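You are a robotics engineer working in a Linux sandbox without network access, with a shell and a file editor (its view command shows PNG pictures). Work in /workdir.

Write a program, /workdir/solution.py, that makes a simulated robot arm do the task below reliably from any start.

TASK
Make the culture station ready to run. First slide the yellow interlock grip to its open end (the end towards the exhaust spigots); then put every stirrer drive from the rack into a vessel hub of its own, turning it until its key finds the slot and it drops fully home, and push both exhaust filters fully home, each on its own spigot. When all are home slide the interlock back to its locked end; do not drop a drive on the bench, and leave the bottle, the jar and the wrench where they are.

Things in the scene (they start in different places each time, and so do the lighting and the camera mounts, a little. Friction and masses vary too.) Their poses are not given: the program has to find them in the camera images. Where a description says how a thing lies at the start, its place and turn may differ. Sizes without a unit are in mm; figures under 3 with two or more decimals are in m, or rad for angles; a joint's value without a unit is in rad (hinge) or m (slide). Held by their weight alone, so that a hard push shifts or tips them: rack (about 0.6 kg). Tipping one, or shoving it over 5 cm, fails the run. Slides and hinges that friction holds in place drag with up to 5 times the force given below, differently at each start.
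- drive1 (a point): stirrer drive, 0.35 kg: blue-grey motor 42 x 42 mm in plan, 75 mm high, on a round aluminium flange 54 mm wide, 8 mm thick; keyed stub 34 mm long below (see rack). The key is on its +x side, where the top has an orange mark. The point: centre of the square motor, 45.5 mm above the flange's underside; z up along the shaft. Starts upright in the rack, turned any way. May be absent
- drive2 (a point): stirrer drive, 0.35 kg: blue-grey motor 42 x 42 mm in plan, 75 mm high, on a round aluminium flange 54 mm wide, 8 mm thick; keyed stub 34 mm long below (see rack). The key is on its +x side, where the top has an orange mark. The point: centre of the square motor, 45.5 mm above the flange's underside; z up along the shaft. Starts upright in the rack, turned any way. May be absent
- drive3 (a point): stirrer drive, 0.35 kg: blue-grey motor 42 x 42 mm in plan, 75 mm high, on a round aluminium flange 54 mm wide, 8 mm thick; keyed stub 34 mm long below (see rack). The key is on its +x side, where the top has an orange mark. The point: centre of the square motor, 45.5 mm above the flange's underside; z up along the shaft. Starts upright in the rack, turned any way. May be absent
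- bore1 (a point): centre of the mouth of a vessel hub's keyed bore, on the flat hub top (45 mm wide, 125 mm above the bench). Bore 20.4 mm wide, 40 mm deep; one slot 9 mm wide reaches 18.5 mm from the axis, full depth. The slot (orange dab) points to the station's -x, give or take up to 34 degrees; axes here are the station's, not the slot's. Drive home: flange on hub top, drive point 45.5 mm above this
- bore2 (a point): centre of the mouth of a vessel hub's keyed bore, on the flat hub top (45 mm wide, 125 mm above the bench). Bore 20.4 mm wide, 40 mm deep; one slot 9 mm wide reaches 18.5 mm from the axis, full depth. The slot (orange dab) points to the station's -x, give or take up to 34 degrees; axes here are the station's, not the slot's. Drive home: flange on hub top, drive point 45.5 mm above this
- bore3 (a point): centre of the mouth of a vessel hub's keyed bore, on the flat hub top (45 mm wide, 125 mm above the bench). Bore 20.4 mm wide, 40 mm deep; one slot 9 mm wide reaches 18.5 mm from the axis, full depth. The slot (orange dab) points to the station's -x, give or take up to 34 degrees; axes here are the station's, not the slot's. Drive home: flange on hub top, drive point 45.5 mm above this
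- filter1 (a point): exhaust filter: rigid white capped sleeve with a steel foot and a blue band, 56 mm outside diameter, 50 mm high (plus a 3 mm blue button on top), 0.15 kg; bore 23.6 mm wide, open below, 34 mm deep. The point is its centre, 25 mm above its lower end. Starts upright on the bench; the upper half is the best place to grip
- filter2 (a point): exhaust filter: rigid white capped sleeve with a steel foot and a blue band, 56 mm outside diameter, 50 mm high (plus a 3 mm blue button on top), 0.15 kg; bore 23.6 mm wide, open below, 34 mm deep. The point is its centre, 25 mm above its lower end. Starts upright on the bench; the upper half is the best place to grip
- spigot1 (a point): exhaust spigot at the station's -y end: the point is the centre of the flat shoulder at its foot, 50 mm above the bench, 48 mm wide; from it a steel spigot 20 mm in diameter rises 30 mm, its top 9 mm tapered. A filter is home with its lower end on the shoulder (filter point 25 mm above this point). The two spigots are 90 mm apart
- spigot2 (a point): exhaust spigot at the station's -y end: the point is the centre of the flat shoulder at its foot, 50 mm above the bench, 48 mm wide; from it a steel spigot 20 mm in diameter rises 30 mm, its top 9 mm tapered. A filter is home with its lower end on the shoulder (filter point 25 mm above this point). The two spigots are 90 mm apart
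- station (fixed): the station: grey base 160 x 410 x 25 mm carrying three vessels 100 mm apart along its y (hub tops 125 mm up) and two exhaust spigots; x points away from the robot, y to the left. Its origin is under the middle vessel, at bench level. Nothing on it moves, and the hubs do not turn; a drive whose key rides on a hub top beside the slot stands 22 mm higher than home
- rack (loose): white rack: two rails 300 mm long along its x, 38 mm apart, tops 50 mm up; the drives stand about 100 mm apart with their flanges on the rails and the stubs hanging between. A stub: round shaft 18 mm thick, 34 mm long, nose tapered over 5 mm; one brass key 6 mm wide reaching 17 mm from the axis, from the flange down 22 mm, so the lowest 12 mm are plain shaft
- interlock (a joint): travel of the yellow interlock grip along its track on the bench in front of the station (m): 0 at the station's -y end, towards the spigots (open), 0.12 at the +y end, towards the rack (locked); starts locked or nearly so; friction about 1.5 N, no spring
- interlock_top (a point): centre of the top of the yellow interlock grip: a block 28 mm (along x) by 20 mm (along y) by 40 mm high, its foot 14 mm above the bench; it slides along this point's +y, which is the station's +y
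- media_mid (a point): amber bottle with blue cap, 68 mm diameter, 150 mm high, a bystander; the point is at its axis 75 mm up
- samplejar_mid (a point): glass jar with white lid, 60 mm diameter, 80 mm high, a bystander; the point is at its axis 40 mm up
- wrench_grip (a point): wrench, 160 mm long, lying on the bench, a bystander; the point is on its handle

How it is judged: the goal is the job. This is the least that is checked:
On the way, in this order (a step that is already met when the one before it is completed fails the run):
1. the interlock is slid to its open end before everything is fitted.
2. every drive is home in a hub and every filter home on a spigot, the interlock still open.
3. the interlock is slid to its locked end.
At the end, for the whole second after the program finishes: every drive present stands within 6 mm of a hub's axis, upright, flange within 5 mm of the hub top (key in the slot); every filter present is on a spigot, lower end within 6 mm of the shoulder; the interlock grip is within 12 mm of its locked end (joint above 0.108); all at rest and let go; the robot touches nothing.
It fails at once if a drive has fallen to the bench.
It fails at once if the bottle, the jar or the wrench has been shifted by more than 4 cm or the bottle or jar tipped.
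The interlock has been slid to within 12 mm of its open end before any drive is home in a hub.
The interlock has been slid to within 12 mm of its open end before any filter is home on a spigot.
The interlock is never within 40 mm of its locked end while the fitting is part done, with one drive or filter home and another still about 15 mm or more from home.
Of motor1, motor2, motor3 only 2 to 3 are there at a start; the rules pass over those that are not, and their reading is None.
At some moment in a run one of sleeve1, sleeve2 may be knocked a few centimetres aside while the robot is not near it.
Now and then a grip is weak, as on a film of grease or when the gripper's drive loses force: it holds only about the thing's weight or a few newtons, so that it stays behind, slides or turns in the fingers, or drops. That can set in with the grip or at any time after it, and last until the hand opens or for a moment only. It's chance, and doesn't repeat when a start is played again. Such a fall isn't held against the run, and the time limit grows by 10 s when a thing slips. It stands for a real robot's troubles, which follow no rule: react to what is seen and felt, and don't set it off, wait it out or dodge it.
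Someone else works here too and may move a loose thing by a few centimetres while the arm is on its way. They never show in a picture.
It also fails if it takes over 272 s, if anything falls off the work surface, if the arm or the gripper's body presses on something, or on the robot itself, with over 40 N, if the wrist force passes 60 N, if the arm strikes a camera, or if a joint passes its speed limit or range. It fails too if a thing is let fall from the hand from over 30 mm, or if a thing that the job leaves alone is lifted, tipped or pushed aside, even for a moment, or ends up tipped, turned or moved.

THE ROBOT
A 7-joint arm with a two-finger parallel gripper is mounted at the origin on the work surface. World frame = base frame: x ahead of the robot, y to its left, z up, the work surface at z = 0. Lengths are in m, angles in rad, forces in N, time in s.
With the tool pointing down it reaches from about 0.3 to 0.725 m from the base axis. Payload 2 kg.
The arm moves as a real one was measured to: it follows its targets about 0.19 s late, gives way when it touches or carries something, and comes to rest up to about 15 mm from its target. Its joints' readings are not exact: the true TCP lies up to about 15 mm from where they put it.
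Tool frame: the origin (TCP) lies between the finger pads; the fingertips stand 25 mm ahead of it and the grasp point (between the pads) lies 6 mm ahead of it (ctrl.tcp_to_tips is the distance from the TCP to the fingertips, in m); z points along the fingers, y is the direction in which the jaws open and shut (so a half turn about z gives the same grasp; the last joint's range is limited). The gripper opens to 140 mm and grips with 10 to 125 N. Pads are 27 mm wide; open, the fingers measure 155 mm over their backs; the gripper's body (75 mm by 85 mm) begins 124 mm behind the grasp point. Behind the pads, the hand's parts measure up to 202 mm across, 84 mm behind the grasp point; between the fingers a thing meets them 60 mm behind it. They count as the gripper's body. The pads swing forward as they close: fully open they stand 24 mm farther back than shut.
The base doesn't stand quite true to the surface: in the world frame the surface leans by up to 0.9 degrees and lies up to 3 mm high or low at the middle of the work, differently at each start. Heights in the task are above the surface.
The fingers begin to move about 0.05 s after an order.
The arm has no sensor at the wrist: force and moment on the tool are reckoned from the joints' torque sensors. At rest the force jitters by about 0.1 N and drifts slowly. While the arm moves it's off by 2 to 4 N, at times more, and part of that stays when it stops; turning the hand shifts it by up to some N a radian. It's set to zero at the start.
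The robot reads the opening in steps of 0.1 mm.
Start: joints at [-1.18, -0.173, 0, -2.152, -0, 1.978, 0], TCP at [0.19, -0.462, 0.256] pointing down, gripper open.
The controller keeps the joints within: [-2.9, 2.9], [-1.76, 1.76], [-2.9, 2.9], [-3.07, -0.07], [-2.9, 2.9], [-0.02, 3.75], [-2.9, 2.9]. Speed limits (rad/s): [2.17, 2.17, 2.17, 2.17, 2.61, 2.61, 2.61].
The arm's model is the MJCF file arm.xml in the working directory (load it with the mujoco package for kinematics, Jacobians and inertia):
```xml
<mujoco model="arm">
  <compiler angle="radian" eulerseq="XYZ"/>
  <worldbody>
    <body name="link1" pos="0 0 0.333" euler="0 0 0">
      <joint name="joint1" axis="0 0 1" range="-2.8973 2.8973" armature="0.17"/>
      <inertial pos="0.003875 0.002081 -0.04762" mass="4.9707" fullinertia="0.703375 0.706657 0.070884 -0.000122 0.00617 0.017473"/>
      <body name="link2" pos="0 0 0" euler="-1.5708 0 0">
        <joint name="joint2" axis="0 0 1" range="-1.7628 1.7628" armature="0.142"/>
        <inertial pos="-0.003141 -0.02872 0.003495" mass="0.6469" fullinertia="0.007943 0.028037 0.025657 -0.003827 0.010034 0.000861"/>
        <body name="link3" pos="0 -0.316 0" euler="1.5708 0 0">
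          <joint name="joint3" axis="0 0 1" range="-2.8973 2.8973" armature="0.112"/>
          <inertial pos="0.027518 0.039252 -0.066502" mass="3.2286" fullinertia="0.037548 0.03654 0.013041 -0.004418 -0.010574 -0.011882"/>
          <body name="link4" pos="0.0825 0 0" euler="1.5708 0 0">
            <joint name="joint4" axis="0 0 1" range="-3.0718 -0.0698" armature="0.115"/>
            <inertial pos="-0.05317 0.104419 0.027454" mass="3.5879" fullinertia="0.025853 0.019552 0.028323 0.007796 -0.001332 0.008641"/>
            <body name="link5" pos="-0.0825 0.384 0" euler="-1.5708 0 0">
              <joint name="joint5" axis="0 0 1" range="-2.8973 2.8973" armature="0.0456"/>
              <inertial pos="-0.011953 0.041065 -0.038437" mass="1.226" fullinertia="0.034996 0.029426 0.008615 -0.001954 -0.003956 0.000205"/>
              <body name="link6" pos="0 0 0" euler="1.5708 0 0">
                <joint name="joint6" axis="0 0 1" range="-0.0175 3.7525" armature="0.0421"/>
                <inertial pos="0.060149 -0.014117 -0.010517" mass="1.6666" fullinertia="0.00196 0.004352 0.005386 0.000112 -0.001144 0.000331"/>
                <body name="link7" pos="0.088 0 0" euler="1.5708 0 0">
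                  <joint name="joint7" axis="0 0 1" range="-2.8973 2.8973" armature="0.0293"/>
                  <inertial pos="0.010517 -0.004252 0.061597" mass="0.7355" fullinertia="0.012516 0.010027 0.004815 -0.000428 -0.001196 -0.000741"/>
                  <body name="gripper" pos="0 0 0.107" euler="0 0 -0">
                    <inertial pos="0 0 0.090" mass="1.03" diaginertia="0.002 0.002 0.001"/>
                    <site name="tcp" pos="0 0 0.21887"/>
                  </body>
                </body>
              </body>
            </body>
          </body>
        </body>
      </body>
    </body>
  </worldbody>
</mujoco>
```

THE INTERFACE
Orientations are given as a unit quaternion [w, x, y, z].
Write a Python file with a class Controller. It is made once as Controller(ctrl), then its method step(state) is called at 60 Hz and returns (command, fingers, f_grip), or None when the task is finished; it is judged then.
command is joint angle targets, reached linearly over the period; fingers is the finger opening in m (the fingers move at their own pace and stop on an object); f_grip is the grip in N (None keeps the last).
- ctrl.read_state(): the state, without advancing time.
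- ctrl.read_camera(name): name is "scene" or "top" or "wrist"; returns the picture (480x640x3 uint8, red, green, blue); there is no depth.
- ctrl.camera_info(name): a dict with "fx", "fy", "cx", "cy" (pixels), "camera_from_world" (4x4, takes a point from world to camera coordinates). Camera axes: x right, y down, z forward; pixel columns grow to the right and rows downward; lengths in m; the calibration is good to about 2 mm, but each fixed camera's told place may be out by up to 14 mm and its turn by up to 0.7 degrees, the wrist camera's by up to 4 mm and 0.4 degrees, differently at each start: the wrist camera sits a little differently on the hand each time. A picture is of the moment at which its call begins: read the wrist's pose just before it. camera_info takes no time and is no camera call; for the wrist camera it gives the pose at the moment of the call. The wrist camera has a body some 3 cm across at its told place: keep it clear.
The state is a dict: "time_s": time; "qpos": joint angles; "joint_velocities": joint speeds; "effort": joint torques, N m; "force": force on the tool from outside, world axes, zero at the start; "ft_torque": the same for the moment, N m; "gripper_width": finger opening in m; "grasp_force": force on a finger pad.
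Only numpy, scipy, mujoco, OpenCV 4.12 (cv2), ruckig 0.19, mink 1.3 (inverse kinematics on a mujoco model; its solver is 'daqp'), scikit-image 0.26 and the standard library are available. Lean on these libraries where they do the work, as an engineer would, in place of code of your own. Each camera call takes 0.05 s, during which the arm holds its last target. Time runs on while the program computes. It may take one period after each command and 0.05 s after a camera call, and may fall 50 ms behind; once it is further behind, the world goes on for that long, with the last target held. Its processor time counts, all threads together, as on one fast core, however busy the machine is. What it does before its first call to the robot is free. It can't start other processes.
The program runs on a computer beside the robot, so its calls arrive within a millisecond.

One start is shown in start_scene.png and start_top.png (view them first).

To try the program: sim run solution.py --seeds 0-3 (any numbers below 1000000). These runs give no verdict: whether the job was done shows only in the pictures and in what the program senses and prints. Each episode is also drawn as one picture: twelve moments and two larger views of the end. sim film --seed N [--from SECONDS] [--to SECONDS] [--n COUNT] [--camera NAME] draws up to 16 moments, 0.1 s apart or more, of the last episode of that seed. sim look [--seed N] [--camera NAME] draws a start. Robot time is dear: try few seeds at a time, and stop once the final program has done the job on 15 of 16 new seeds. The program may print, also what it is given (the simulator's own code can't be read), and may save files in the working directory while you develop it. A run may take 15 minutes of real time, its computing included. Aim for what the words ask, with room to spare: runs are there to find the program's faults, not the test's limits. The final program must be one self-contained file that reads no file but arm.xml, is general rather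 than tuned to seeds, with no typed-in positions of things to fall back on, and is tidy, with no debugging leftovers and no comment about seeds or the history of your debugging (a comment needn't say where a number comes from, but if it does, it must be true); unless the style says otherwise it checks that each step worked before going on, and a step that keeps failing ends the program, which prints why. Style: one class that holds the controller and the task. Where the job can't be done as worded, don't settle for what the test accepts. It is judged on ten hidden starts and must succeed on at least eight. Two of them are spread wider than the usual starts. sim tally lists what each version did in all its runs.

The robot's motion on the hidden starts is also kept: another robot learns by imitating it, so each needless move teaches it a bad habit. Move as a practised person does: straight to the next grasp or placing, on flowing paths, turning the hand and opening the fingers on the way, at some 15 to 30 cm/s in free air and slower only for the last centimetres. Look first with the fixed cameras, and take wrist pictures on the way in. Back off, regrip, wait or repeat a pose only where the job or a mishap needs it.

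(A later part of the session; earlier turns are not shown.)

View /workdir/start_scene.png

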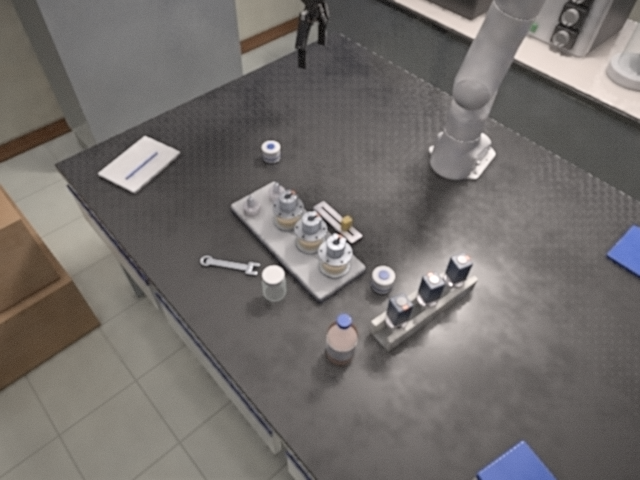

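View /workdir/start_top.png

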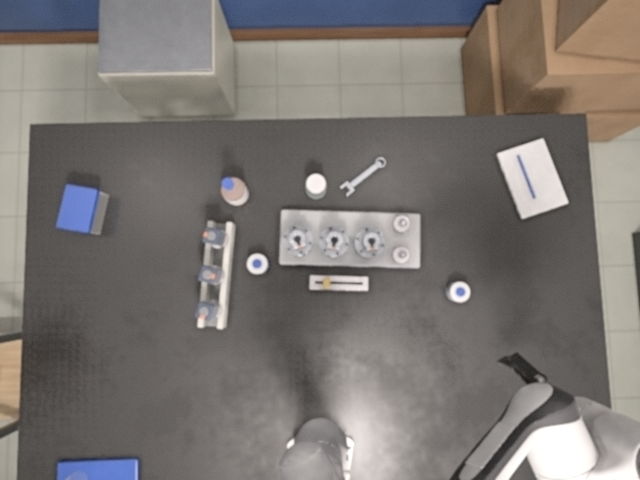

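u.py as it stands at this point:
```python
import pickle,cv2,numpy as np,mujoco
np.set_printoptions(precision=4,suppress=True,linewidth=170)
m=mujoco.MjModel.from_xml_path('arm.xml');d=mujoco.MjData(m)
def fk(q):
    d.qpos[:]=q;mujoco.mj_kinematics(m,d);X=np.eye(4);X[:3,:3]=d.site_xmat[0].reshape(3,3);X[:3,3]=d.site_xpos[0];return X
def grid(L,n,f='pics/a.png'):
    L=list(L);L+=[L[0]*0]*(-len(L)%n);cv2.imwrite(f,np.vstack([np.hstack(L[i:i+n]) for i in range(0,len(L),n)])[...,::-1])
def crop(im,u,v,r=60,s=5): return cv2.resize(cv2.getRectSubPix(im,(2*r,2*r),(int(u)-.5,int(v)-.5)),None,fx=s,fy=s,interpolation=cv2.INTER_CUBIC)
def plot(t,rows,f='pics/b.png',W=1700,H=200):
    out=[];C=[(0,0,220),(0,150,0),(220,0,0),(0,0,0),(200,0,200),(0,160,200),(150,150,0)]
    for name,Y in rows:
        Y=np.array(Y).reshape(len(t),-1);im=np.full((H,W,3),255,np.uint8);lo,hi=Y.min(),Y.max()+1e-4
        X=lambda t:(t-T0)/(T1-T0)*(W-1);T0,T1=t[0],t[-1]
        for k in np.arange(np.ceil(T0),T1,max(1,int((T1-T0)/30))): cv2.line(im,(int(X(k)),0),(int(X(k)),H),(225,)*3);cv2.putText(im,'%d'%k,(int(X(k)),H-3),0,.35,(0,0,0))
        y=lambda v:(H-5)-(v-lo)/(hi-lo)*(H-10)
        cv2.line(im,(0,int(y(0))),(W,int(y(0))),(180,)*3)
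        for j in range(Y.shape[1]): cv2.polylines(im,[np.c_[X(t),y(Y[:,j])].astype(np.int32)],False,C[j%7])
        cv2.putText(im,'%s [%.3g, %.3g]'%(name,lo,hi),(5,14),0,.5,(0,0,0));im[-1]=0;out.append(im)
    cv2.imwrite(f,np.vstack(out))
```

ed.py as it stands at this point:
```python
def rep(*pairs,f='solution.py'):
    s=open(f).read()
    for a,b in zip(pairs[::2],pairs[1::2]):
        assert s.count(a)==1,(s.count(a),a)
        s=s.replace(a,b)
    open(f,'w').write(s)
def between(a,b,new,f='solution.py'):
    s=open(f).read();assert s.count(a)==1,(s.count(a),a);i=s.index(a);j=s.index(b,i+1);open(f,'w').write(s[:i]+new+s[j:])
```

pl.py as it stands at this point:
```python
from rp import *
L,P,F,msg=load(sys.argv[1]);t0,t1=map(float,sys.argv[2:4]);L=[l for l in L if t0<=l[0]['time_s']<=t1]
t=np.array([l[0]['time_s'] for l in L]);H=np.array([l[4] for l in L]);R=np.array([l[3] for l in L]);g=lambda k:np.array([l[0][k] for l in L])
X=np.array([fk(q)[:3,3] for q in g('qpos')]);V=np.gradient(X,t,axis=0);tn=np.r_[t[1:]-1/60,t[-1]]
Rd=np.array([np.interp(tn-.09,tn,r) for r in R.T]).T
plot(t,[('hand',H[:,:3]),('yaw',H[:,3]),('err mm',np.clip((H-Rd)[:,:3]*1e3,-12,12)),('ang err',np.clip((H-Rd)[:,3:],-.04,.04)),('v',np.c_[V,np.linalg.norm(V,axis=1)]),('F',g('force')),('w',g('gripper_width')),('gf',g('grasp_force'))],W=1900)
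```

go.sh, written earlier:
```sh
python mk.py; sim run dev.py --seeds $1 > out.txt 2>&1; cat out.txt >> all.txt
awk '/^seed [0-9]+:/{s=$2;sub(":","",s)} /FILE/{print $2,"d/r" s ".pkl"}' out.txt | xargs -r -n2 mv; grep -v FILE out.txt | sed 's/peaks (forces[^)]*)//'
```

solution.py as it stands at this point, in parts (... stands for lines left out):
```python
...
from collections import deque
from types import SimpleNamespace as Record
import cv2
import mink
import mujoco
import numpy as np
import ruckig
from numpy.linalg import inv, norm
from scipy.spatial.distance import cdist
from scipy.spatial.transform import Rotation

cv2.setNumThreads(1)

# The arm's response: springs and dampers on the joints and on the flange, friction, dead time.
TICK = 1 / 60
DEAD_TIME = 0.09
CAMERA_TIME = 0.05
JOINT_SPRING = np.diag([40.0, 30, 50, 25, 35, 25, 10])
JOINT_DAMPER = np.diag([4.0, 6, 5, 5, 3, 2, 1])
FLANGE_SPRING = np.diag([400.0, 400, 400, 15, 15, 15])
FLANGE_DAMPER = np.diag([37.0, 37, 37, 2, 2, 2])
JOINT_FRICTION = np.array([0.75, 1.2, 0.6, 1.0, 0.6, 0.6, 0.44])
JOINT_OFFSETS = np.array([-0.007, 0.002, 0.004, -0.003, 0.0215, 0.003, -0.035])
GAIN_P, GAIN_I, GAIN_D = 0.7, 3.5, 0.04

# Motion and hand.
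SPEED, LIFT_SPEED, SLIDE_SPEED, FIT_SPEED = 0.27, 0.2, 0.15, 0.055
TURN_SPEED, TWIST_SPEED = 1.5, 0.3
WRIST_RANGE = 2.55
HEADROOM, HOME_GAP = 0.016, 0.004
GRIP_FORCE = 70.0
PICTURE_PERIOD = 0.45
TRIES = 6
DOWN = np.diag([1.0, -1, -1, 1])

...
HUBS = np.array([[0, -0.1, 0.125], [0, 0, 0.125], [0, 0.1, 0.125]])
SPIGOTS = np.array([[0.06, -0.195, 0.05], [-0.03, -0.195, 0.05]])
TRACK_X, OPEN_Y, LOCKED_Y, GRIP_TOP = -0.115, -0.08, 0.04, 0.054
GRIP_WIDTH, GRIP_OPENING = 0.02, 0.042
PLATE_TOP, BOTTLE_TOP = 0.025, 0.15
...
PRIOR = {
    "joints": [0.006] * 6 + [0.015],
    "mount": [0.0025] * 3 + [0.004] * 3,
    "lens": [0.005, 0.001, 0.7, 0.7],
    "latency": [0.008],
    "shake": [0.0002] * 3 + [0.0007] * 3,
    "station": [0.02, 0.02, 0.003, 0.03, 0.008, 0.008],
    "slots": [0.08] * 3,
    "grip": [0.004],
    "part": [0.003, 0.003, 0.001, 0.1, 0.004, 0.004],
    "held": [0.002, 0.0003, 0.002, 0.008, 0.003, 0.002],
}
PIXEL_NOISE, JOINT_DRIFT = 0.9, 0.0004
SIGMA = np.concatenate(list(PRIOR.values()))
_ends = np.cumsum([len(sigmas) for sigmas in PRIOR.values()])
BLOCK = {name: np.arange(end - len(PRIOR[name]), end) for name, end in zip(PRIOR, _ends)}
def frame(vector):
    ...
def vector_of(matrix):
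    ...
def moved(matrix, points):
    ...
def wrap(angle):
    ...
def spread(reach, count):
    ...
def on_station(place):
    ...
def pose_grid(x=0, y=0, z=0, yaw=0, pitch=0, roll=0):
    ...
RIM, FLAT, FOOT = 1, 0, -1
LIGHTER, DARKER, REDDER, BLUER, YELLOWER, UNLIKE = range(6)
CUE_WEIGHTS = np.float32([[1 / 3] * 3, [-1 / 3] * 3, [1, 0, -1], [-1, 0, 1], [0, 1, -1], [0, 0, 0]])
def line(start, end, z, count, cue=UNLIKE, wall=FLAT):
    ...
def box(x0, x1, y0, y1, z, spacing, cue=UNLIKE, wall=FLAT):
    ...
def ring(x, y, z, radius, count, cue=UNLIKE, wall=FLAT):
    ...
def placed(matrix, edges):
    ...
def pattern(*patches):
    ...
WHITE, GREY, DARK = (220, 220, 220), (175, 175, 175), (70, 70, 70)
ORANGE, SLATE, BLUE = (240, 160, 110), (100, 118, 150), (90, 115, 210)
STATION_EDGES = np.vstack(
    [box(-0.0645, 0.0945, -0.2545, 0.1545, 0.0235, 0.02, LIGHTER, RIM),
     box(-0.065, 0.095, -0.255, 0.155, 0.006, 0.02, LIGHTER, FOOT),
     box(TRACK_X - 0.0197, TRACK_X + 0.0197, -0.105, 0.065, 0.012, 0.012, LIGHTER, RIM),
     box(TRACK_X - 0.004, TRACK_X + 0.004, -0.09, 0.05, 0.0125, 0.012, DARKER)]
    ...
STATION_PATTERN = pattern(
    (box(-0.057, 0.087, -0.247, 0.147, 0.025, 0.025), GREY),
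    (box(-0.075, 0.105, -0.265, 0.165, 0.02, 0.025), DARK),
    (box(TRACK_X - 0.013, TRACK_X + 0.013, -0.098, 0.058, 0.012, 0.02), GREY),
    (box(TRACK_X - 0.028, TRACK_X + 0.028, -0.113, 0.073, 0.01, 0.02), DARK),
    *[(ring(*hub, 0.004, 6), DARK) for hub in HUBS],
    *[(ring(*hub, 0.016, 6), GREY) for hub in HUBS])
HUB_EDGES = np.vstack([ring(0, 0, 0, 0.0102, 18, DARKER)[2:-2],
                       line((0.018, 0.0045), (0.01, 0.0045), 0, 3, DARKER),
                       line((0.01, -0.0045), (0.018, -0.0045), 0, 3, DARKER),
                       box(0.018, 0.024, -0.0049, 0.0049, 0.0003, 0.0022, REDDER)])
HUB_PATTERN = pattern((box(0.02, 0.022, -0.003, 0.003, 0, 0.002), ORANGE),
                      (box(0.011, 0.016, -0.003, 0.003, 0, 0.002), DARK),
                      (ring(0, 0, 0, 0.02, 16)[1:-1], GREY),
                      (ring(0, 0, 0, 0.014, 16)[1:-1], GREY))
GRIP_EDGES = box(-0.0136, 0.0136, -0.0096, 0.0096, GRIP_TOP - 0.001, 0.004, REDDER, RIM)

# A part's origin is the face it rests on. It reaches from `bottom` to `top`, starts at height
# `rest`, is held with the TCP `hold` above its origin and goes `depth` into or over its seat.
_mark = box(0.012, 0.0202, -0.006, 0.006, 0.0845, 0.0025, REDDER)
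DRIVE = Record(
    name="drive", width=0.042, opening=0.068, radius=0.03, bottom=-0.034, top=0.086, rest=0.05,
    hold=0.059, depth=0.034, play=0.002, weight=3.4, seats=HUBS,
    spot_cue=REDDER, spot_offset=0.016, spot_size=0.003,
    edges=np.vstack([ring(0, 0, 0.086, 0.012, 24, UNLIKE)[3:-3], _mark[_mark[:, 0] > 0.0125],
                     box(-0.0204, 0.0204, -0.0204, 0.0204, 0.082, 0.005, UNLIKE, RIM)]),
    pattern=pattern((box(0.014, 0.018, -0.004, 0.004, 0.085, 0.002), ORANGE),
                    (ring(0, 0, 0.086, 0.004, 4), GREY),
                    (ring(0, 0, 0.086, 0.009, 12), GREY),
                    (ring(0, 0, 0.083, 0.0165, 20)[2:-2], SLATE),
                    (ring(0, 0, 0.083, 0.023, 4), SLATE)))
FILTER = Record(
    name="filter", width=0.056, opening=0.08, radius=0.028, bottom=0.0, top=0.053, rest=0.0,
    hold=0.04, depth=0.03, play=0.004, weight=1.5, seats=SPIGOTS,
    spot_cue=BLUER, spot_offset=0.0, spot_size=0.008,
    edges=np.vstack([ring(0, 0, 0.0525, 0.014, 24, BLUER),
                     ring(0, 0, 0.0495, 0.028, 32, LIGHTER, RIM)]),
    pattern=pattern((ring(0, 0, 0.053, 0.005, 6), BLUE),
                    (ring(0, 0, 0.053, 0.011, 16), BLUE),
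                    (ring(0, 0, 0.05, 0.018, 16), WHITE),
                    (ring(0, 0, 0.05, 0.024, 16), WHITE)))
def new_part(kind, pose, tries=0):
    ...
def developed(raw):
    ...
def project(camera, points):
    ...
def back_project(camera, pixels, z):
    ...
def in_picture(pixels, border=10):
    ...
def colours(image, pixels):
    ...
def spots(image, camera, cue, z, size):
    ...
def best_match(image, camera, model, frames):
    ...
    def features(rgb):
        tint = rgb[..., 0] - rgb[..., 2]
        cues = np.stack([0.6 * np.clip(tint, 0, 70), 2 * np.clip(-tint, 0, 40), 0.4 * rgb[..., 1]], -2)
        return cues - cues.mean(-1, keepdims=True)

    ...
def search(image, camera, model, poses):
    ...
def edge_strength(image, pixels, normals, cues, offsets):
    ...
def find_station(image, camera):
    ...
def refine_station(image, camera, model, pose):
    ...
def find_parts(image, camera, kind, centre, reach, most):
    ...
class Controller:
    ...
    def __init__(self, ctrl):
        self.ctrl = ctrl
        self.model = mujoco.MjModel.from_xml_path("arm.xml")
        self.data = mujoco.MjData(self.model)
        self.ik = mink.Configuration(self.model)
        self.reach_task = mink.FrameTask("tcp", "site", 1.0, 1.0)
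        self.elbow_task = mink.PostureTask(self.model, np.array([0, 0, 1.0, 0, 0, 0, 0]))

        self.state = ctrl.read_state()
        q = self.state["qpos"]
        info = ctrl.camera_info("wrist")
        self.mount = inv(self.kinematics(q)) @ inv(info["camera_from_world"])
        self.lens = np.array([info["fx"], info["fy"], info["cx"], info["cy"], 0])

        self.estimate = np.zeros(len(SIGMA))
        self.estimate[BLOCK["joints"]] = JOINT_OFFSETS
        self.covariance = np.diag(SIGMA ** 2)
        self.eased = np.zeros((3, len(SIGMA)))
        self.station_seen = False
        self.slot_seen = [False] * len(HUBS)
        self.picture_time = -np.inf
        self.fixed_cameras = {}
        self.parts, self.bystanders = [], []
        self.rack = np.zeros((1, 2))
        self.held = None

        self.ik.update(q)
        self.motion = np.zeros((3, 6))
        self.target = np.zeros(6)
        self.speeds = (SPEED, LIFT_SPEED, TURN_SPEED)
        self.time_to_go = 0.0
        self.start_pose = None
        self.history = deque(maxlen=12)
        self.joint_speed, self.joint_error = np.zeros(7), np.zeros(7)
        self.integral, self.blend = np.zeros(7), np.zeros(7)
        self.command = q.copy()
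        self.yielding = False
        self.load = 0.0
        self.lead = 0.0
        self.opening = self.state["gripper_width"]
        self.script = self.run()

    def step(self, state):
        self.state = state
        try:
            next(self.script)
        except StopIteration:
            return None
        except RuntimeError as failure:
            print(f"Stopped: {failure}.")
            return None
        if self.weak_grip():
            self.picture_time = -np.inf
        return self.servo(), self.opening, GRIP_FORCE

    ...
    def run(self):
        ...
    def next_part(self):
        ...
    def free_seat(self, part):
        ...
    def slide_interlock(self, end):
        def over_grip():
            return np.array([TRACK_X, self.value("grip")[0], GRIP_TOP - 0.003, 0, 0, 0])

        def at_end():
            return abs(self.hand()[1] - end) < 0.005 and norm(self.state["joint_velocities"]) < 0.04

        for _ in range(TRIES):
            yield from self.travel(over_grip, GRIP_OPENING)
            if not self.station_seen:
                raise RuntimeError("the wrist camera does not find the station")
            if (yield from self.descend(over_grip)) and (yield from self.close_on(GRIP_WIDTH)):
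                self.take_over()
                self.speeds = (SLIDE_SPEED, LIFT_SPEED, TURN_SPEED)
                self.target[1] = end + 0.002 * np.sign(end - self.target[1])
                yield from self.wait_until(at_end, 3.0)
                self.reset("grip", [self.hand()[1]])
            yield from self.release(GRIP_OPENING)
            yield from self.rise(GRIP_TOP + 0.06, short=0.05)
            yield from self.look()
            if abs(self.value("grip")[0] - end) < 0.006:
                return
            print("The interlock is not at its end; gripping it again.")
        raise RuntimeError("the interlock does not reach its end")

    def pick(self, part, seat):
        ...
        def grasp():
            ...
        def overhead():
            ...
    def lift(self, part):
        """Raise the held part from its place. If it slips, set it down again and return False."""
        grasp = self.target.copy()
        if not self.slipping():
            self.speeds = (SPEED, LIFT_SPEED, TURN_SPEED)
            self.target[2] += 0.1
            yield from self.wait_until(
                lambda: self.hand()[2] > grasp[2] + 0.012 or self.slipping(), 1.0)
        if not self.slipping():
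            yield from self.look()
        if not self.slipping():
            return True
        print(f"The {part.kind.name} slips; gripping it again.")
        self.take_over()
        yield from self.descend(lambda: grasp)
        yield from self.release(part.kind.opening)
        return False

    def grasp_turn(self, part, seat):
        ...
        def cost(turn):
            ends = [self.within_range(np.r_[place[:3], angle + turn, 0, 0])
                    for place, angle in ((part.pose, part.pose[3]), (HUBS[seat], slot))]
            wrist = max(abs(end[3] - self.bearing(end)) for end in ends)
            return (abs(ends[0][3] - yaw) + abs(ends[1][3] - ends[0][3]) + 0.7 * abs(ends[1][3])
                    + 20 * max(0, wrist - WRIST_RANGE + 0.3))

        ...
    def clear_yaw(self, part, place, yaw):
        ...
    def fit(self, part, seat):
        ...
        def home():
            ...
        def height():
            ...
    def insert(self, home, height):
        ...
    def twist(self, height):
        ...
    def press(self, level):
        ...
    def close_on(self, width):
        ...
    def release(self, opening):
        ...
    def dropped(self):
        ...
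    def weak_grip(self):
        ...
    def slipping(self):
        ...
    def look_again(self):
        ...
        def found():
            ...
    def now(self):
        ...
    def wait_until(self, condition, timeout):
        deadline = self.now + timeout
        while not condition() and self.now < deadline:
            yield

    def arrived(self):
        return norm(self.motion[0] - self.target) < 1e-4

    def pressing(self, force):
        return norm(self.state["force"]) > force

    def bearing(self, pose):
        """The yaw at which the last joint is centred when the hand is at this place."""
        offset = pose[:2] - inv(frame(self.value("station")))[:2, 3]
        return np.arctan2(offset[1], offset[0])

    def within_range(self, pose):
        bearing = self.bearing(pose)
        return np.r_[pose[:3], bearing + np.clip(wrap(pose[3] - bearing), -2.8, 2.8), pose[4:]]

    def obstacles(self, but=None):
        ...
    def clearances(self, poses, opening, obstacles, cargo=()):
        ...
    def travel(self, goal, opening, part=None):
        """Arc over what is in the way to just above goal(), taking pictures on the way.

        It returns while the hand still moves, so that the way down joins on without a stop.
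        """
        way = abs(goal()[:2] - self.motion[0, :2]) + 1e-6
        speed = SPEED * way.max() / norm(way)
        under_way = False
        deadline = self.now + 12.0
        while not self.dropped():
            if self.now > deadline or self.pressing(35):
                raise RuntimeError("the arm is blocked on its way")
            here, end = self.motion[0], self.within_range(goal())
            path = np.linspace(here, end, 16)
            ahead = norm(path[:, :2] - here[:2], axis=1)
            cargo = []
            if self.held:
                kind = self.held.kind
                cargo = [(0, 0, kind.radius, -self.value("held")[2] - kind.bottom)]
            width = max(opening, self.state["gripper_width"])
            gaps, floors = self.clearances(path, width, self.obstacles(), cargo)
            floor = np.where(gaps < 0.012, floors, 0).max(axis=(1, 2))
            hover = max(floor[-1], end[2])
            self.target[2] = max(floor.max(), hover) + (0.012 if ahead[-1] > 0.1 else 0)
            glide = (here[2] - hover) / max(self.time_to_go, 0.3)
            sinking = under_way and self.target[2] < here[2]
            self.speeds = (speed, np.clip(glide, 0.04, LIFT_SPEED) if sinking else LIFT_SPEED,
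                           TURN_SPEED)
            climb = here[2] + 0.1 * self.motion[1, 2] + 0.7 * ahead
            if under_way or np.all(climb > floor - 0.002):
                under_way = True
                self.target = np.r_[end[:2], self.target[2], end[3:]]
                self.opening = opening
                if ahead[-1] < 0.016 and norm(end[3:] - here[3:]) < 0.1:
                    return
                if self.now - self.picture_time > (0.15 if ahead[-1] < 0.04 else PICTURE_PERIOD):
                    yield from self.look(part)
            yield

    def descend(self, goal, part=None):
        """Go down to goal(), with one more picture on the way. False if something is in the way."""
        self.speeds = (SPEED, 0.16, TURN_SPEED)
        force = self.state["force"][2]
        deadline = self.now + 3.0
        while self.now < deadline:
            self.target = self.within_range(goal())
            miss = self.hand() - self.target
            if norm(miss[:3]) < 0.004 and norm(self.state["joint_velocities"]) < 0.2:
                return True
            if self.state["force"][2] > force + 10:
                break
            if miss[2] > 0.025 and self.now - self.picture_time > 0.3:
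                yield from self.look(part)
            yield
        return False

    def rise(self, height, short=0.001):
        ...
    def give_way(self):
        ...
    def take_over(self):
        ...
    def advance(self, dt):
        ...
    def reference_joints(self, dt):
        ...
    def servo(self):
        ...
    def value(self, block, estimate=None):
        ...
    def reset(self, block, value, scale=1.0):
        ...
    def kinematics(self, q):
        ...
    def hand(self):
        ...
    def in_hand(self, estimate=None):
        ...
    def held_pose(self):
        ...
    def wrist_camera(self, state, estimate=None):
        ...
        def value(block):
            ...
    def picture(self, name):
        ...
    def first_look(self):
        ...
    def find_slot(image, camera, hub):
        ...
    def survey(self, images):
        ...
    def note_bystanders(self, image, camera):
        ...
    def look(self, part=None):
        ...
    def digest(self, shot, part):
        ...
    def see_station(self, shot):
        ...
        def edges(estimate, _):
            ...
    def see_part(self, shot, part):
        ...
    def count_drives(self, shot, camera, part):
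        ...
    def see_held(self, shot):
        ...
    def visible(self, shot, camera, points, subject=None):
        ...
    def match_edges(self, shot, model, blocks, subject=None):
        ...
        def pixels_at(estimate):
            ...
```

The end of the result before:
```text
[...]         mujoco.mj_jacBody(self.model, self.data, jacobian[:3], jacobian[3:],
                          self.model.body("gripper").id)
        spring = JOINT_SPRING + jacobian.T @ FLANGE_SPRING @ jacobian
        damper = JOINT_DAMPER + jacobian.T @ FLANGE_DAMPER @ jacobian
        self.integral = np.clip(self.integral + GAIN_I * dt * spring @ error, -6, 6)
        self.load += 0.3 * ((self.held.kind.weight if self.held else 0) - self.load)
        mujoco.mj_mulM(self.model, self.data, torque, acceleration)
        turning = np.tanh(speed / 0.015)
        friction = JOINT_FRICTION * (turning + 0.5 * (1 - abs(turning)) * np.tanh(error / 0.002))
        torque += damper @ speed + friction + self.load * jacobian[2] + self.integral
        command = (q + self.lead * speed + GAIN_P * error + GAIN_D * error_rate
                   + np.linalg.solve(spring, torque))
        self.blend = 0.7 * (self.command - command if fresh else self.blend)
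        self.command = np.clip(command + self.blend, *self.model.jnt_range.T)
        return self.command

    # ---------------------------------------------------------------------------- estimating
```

```bash
cd /workdir; python - <<'E'
from u import *
L=pickle.load(open('d/r3.pkl','rb'))[0]
for a,b in((7.15,7.55),(8,8.3),(9.5,9.8)):print(' '.join('%.2f:%.0f/%.1f'%(l[0]['time_s'],l[0]['grasp_force'],l[0]['gripper_width']*1e3) for l in L if a<l[0]['time_s']<b),'\n')
for l in L[::4]:
    if 7<l[0]['time_s']<8.4:print(l[0]['time_s'],l[4]*1e3,l[0]['force'].round(1))
for sd in (0,4,5,6,7,8,9,10,11,12,13):
    L=pickle.load(open(f'd/r{sd}.pkl','rb'))[0];print(sd,[round(b[0]['grasp_force']) for a,b in zip(L,L[1:]) if a[5] and not b[5] and b[2]==0])
E
```

```text
7.16:70/53.0 7.17:70/53.0 7.19:70/53.0 7.21:70/53.0 7.22:70/53.0 7.24:70/53.0 7.26:70/53.0 7.28:70/53.0 7.29:70/53.0 7.31:70/53.0 7.33:70/53.0 7.34:70/53.0 7.36:70/53.0 7.38:52/53.7 7.39:36/54.3 7.41:29/54.5 7.42:26/54.7 7.44:0/57.0 7.46:0/60.7 7.47:0/64.7 7.49:0/68.8 7.51:0/72.9 7.53:0/77.1 

8.01:70/53.3 8.03:70/53.3 8.04:70/53.3 8.06:70/53.3 8.07:70/53.3 8.09:70/53.3 8.11:70/53.3 8.12:70/53.3 8.14:70/53.3 8.16:70/53.3 8.18:70/53.3 8.19:70/53.3 8.21:39/54.4 8.22:26/54.8 8.24:21/55.1 8.26:19/55.1 8.28:0/57.4 8.29:0/61.0 

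9.51:0/61.8 9.53:0/57.7 9.54:43/54.3 9.56:70/53.3 9.57:70/53.3 9.59:70/53.3 9.61:70/53.3 9.62:70/53.3 9.64:70/53.3 9.66:70/53.3 9.68:70/53.3 9.69:70/53.3 9.71:70/53.3 9.72:70/53.3 9.74:70/53.3 9.76:70/53.3 9.78:70/53.3 9.79:70/53.3 

7.0083 [-105.0543  263.091    39.5072 1143.4151    1.044     0.6075] [-2.6 -1.9 -1.8]
7.075 [-104.6657  263.2899   39.553  1143.4326    0.1091   -0.1435] [-2.5 -2.5 -0.3]
7.1417 [-104.3326  263.4005   40.3382 1143.6589   -0.3929   -0.8147] [-1.1 -1.  -1.5]
7.2083 [-103.8573  263.6223   41.1984 1143.6458   -1.6375   -1.866 ] [-1.2 -0.9 -2.2]
7.275 [-104.0012  263.5655   40.9611 1143.6694   -1.2958   -1.5764] [-1.9 -1.7 -3. ]
7.3417 [-103.9904  263.5616   40.96   1143.684    -1.296    -1.5884] [-1.5 -1.7 -3.2]
7.4083 [-103.8584  263.6357   42.1847 1143.6845   -1.8014   -2.0138] [-1.9 -1.4 -4.8]
7.475 [-103.4913  263.7683   46.5561 1143.6462   -2.8132   -2.9566] [-1.8 -2.4 -2.4]
7.5917 [-101.4481  264.6391   51.4494 1143.6774   -8.8971   -7.9834] [-1.  -2.  -1.1]
7.6583 [-102.1021  264.3558   50.2299 1143.6968   -7.1471   -6.5093] [-1.3 -1.6 -0.6]
7.725 [-103.2677  263.8123   46.975  1143.6787   -2.8207   -2.8541] [-1.8 -2.2 -0.2]
7.7917 [-104.4791  263.2811   41.8791 1143.7336    2.1385    1.3759] [-1.9 -0.7 -1.6]
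7.8583 [-104.4142  263.3354   37.7171 1143.7604    2.3839    1.6491] [-1.8 -1.6 -2.3]
7.925 [-104.2151  263.4385   35.8769 1143.7272    2.0521    1.4162] [-1.4 -1.8 -2. ]
7.9917 [-103.4202  263.8377   37.5187 1143.764     0.1182   -0.2167] [-2.6 -1.2 -2.2]
8.0583 [-103.4071  263.8459   37.5703 1143.7654    0.0465   -0.2711] [-2.5 -1.6 -3.2]
8.125 [-103.5241  263.7603   37.3561 1143.7256    0.3922   -0.0018] [-2.4 -1.6 -3.2]
8.1917 [-103.4383  263.8094   37.6034 1143.7386    0.1482   -0.2012] [-2.5 -2.2 -4.3]
8.2583 [-103.3323  263.839    39.5886 1143.7143   -0.2766   -0.5867] [-2.3 -1.4 -5.3]
8.325 [-102.7123  264.1213   44.791  1143.7361   -2.1414   -2.2391] [-2.8 -2.2 -1.1]
0 [70, 70, 70, 70, 69, 71, 70]
4 [70, 70, 70, 71, 68, 71]
5 [70, 70, 70, 69, 69, 71, 71]
6 [71, 70, 70, 70, 69, 71, 71, 71]
7 [69, 70, 70]
8 [70, 70, 70, 70, 70, 69, 70]
9 [70, 70, 70, 69, 70, 70, 70]
10 [70, 70, 70, 71, 70, 71, 70]
11 [70, 70, 70, 70, 69, 69, 69, 70]
12 [70, 70, 85, 85, 70, 70, 70, 70]
13 [70, 70, 71, 70, 71, 70, 70, 70]
```

```bash
cd /workdir; export OMP_NUM_THREADS=1 OPENBLAS_NUM_THREADS=1; python - <<'E'
from ed import *
between('''        grasp = self.target.copy()''','''        yield from self.release(part.kind.opening)''','''        yield from self.rise(self.target[2] + 0.1, short=0.076)
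        yield from self.look()
        if not self.slipping():
            return True
        print(f"The {part.kind.name} slips; gripping it again.")
        self.take_over()
        raised = self.held_pose()[2] - part.pose[2]
        if raised > 0.006:
            down = self.hand() - [0, 0, raised, 0, 0, 0]
            yield from self.descend(lambda: down)
''')
rep('if self.state["force"][2] > force + 10:','if self.state["force"][2] > force + 10 or self.dropped():',
'''                raise RuntimeError("the wrist camera does not find the station")
''','''                yield from self.wait_until(self.arrived, 1.0)
                yield from self.look()
                continue
''','''        raise RuntimeError("the interlock does not reach its end")
''','''        raise RuntimeError("the interlock does not reach its end" if self.station_seen
                           else "the wrist camera does not find the station")
''','''    def pressing(self, force):
        return norm(self.state["force"]) > force

''','','self.pressing(35)','norm(self.state["force"]) > 35',
'''        cues = np.stack([0.6 * np.clip(tint, 0, 70), 2 * np.clip(-tint, 0, 40), 0.4 * rgb[..., 1]], -2)
''','''        red, blue, light = np.clip(tint, 0, 70), np.clip(-tint, 0, 40), rgb[..., 1]
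        cues = np.stack([0.6 * red, 2 * blue, 0.4 * light], -2)
''','WRIST_RANGE = 2.55','EASY_WRIST, WRIST_RANGE = 2.25, 2.75','wrist - WRIST_RANGE + 0.3','wrist - EASY_WRIST',
'''        bearing = self.bearing(pose)
        return np.r_[pose[:3], bearing + np.clip(wrap(pose[3] - bearing), -2.8, 2.8), pose[4:]]
''','''        """The same pose with its yaw brought into the last joint's range."""
        bearing = self.bearing(pose)
        turn = np.clip(wrap(pose[3] - bearing), -WRIST_RANGE, WRIST_RANGE)
        return np.r_[pose[:3], bearing + turn, pose[4:]]
''','''        self.motion = np.zeros((3, 6))
''','''        self.motion = np.zeros((3, 6))  # the hand's reference: pose, velocity, acceleration
''','''            self.picture_time = -np.inf
        return''','''            self.picture_time = -np.inf  # the part may be sliding: look as soon as possible
        return''','friction, dead time.\n','friction, dead time,\n# and the usual error of the joints\' readings.\n',
'over its seat.\n','over its seat,\n# which it must be lined up with to within `play`. It is first found by a coloured spot on its top.\n')
E
sh go.sh 14-17; python pl.py 14 0 26
```

View /workdir/pics/b.png

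```text
seed 14: ran (43.35 s, 0.25 s of it while the program computed)
  : {'wrist_N': 11.16, 'joint_speed': 0.73}
  printed:
    9.4 insert filter 1.1s h=1.4 off [ 2.  0.  1. -6. -3. -0.] F [-3.  1.  7.]
    16.6 insert filter 1.5s h=-0.1 off [ 2.  0. -0.  1. -3. -2.] F [-2.  1.  6.]
    23.9 insert drive 1.2s h=-0.1 off [ 1.  0. -0.  6.  2. -4.] F [-3.  1.  4.]
    30.6 insert drive 1.3s h=-1.0 off [ 1.  1. -1.  1. -3.  0.] F [-2. -0.  2.]
    36.9 insert drive 1.2s h=-0.0 off [ 1.  1. -0.  3. -1.  0.] F [-2. -0.  5.]
    41.9 Done: 5 parts are home and the interlock is locked.
seed 15: ran (42.42 s, 0.27 s of it while the program computed)
  : {'wrist_N': 12.47, 'joint_speed': 0.79}; upsets: ['sleeve2 knocked at 34.1 s']
  printed:
    9.7 insert filter 1.2s h=2.3 off [ 0. -2.  2. -2.  1. -3.] F [-5.  1.  9.]
    16.5 insert filter 1.5s h=1.1 off [ 2. -1.  1.  1. -5.  0.] F [-5.  1.  8.]
    23.4 insert drive 1.2s h=-0.4 off [ 1. -1. -0. -1. -3.  1.] F [-3.  0.  5.]
    29.8 insert drive 1.2s h=1.4 off [ 1. -0.  1.  4.  1. -3.] F [-6.  0.  8.]
    36.0 insert drive 1.2s h=1.0 off [ 1. -1.  1.  1.  2. -2.] F [-6.  1.  8.]
    40.9 Done: 5 parts are home and the interlock is locked.
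seed 16: ran (44.48 s, 0.31 s of it while the program computed)
  : {'wrist_N': 11.46, 'joint_speed': 0.78}; upsets: ['sleeve1 was moved 20 mm at 2.3 s']
  printed:
    9.5 insert filter 1.1s h=1.8 off [ 2. -1.  2. -4. -2.  1.] F [0. 2. 8.]
    16.7 insert filter 1.5s h=1.1 off [2. 1. 1. 1. 1. 2.] F [-3.  1.  8.]
    23.8 insert drive 1.2s h=-0.2 off [ 1.  1. -0.  5. -2. -2.] F [-3.  5.  7.]
    31.9 insert drive 1.3s h=-1.6 off [ 1. -0. -2.  0. -3.  2.] F [-2. -1.  3.]
    37.9 insert drive 1.2s h=-1.0 off [ 1.  0. -1. -2.  3. -1.] F [-3. -3.  5.]
    43.0 Done: 5 parts are home and the interlock is locked.
seed 17: ran (43.41 s, 0.29 s of it while the program computed)
  : {'wrist_N': 11.33, 'joint_speed': 0.77}; upsets: ['sleeve2 knocked at 40.1 s']
  printed:
    9.6 insert filter 1.2s h=1.0 off [ 2. -1.  1. -4. -2. -1.] F [-3.  0.  5.]
    16.8 insert filter 1.5s h=-0.1 off [ 2.  0. -0. -4. -6. -0.] F [-1. -1.  8.]
    23.9 insert drive 1.3s h=0.1 off [ 1. -1.  0.  3.  1. -6.] F [-4. -2.  6.]
    30.8 insert drive 1.4s h=-0.8 off [ 2.  0. -1. -1. -4. -2.] F [-3. -2.  4.]
    37.0 insert drive 1.2s h=-0.8 off [ 2. -1. -1.  3.  0. -1.] F [-5.  1.  5.]
    41.9 Done: 5 parts are home and the interlock is locked.
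seed 14 drawn, picture: /workdir/pics/film_56_14.png
seed 15 drawn, picture: /workdir/pics/film_56_15.png
seed 16 drawn, picture: /workdir/pics/film_56_16.png
seed 17 drawn, picture: /workdir/pics/film_56_17.png
4 run
```

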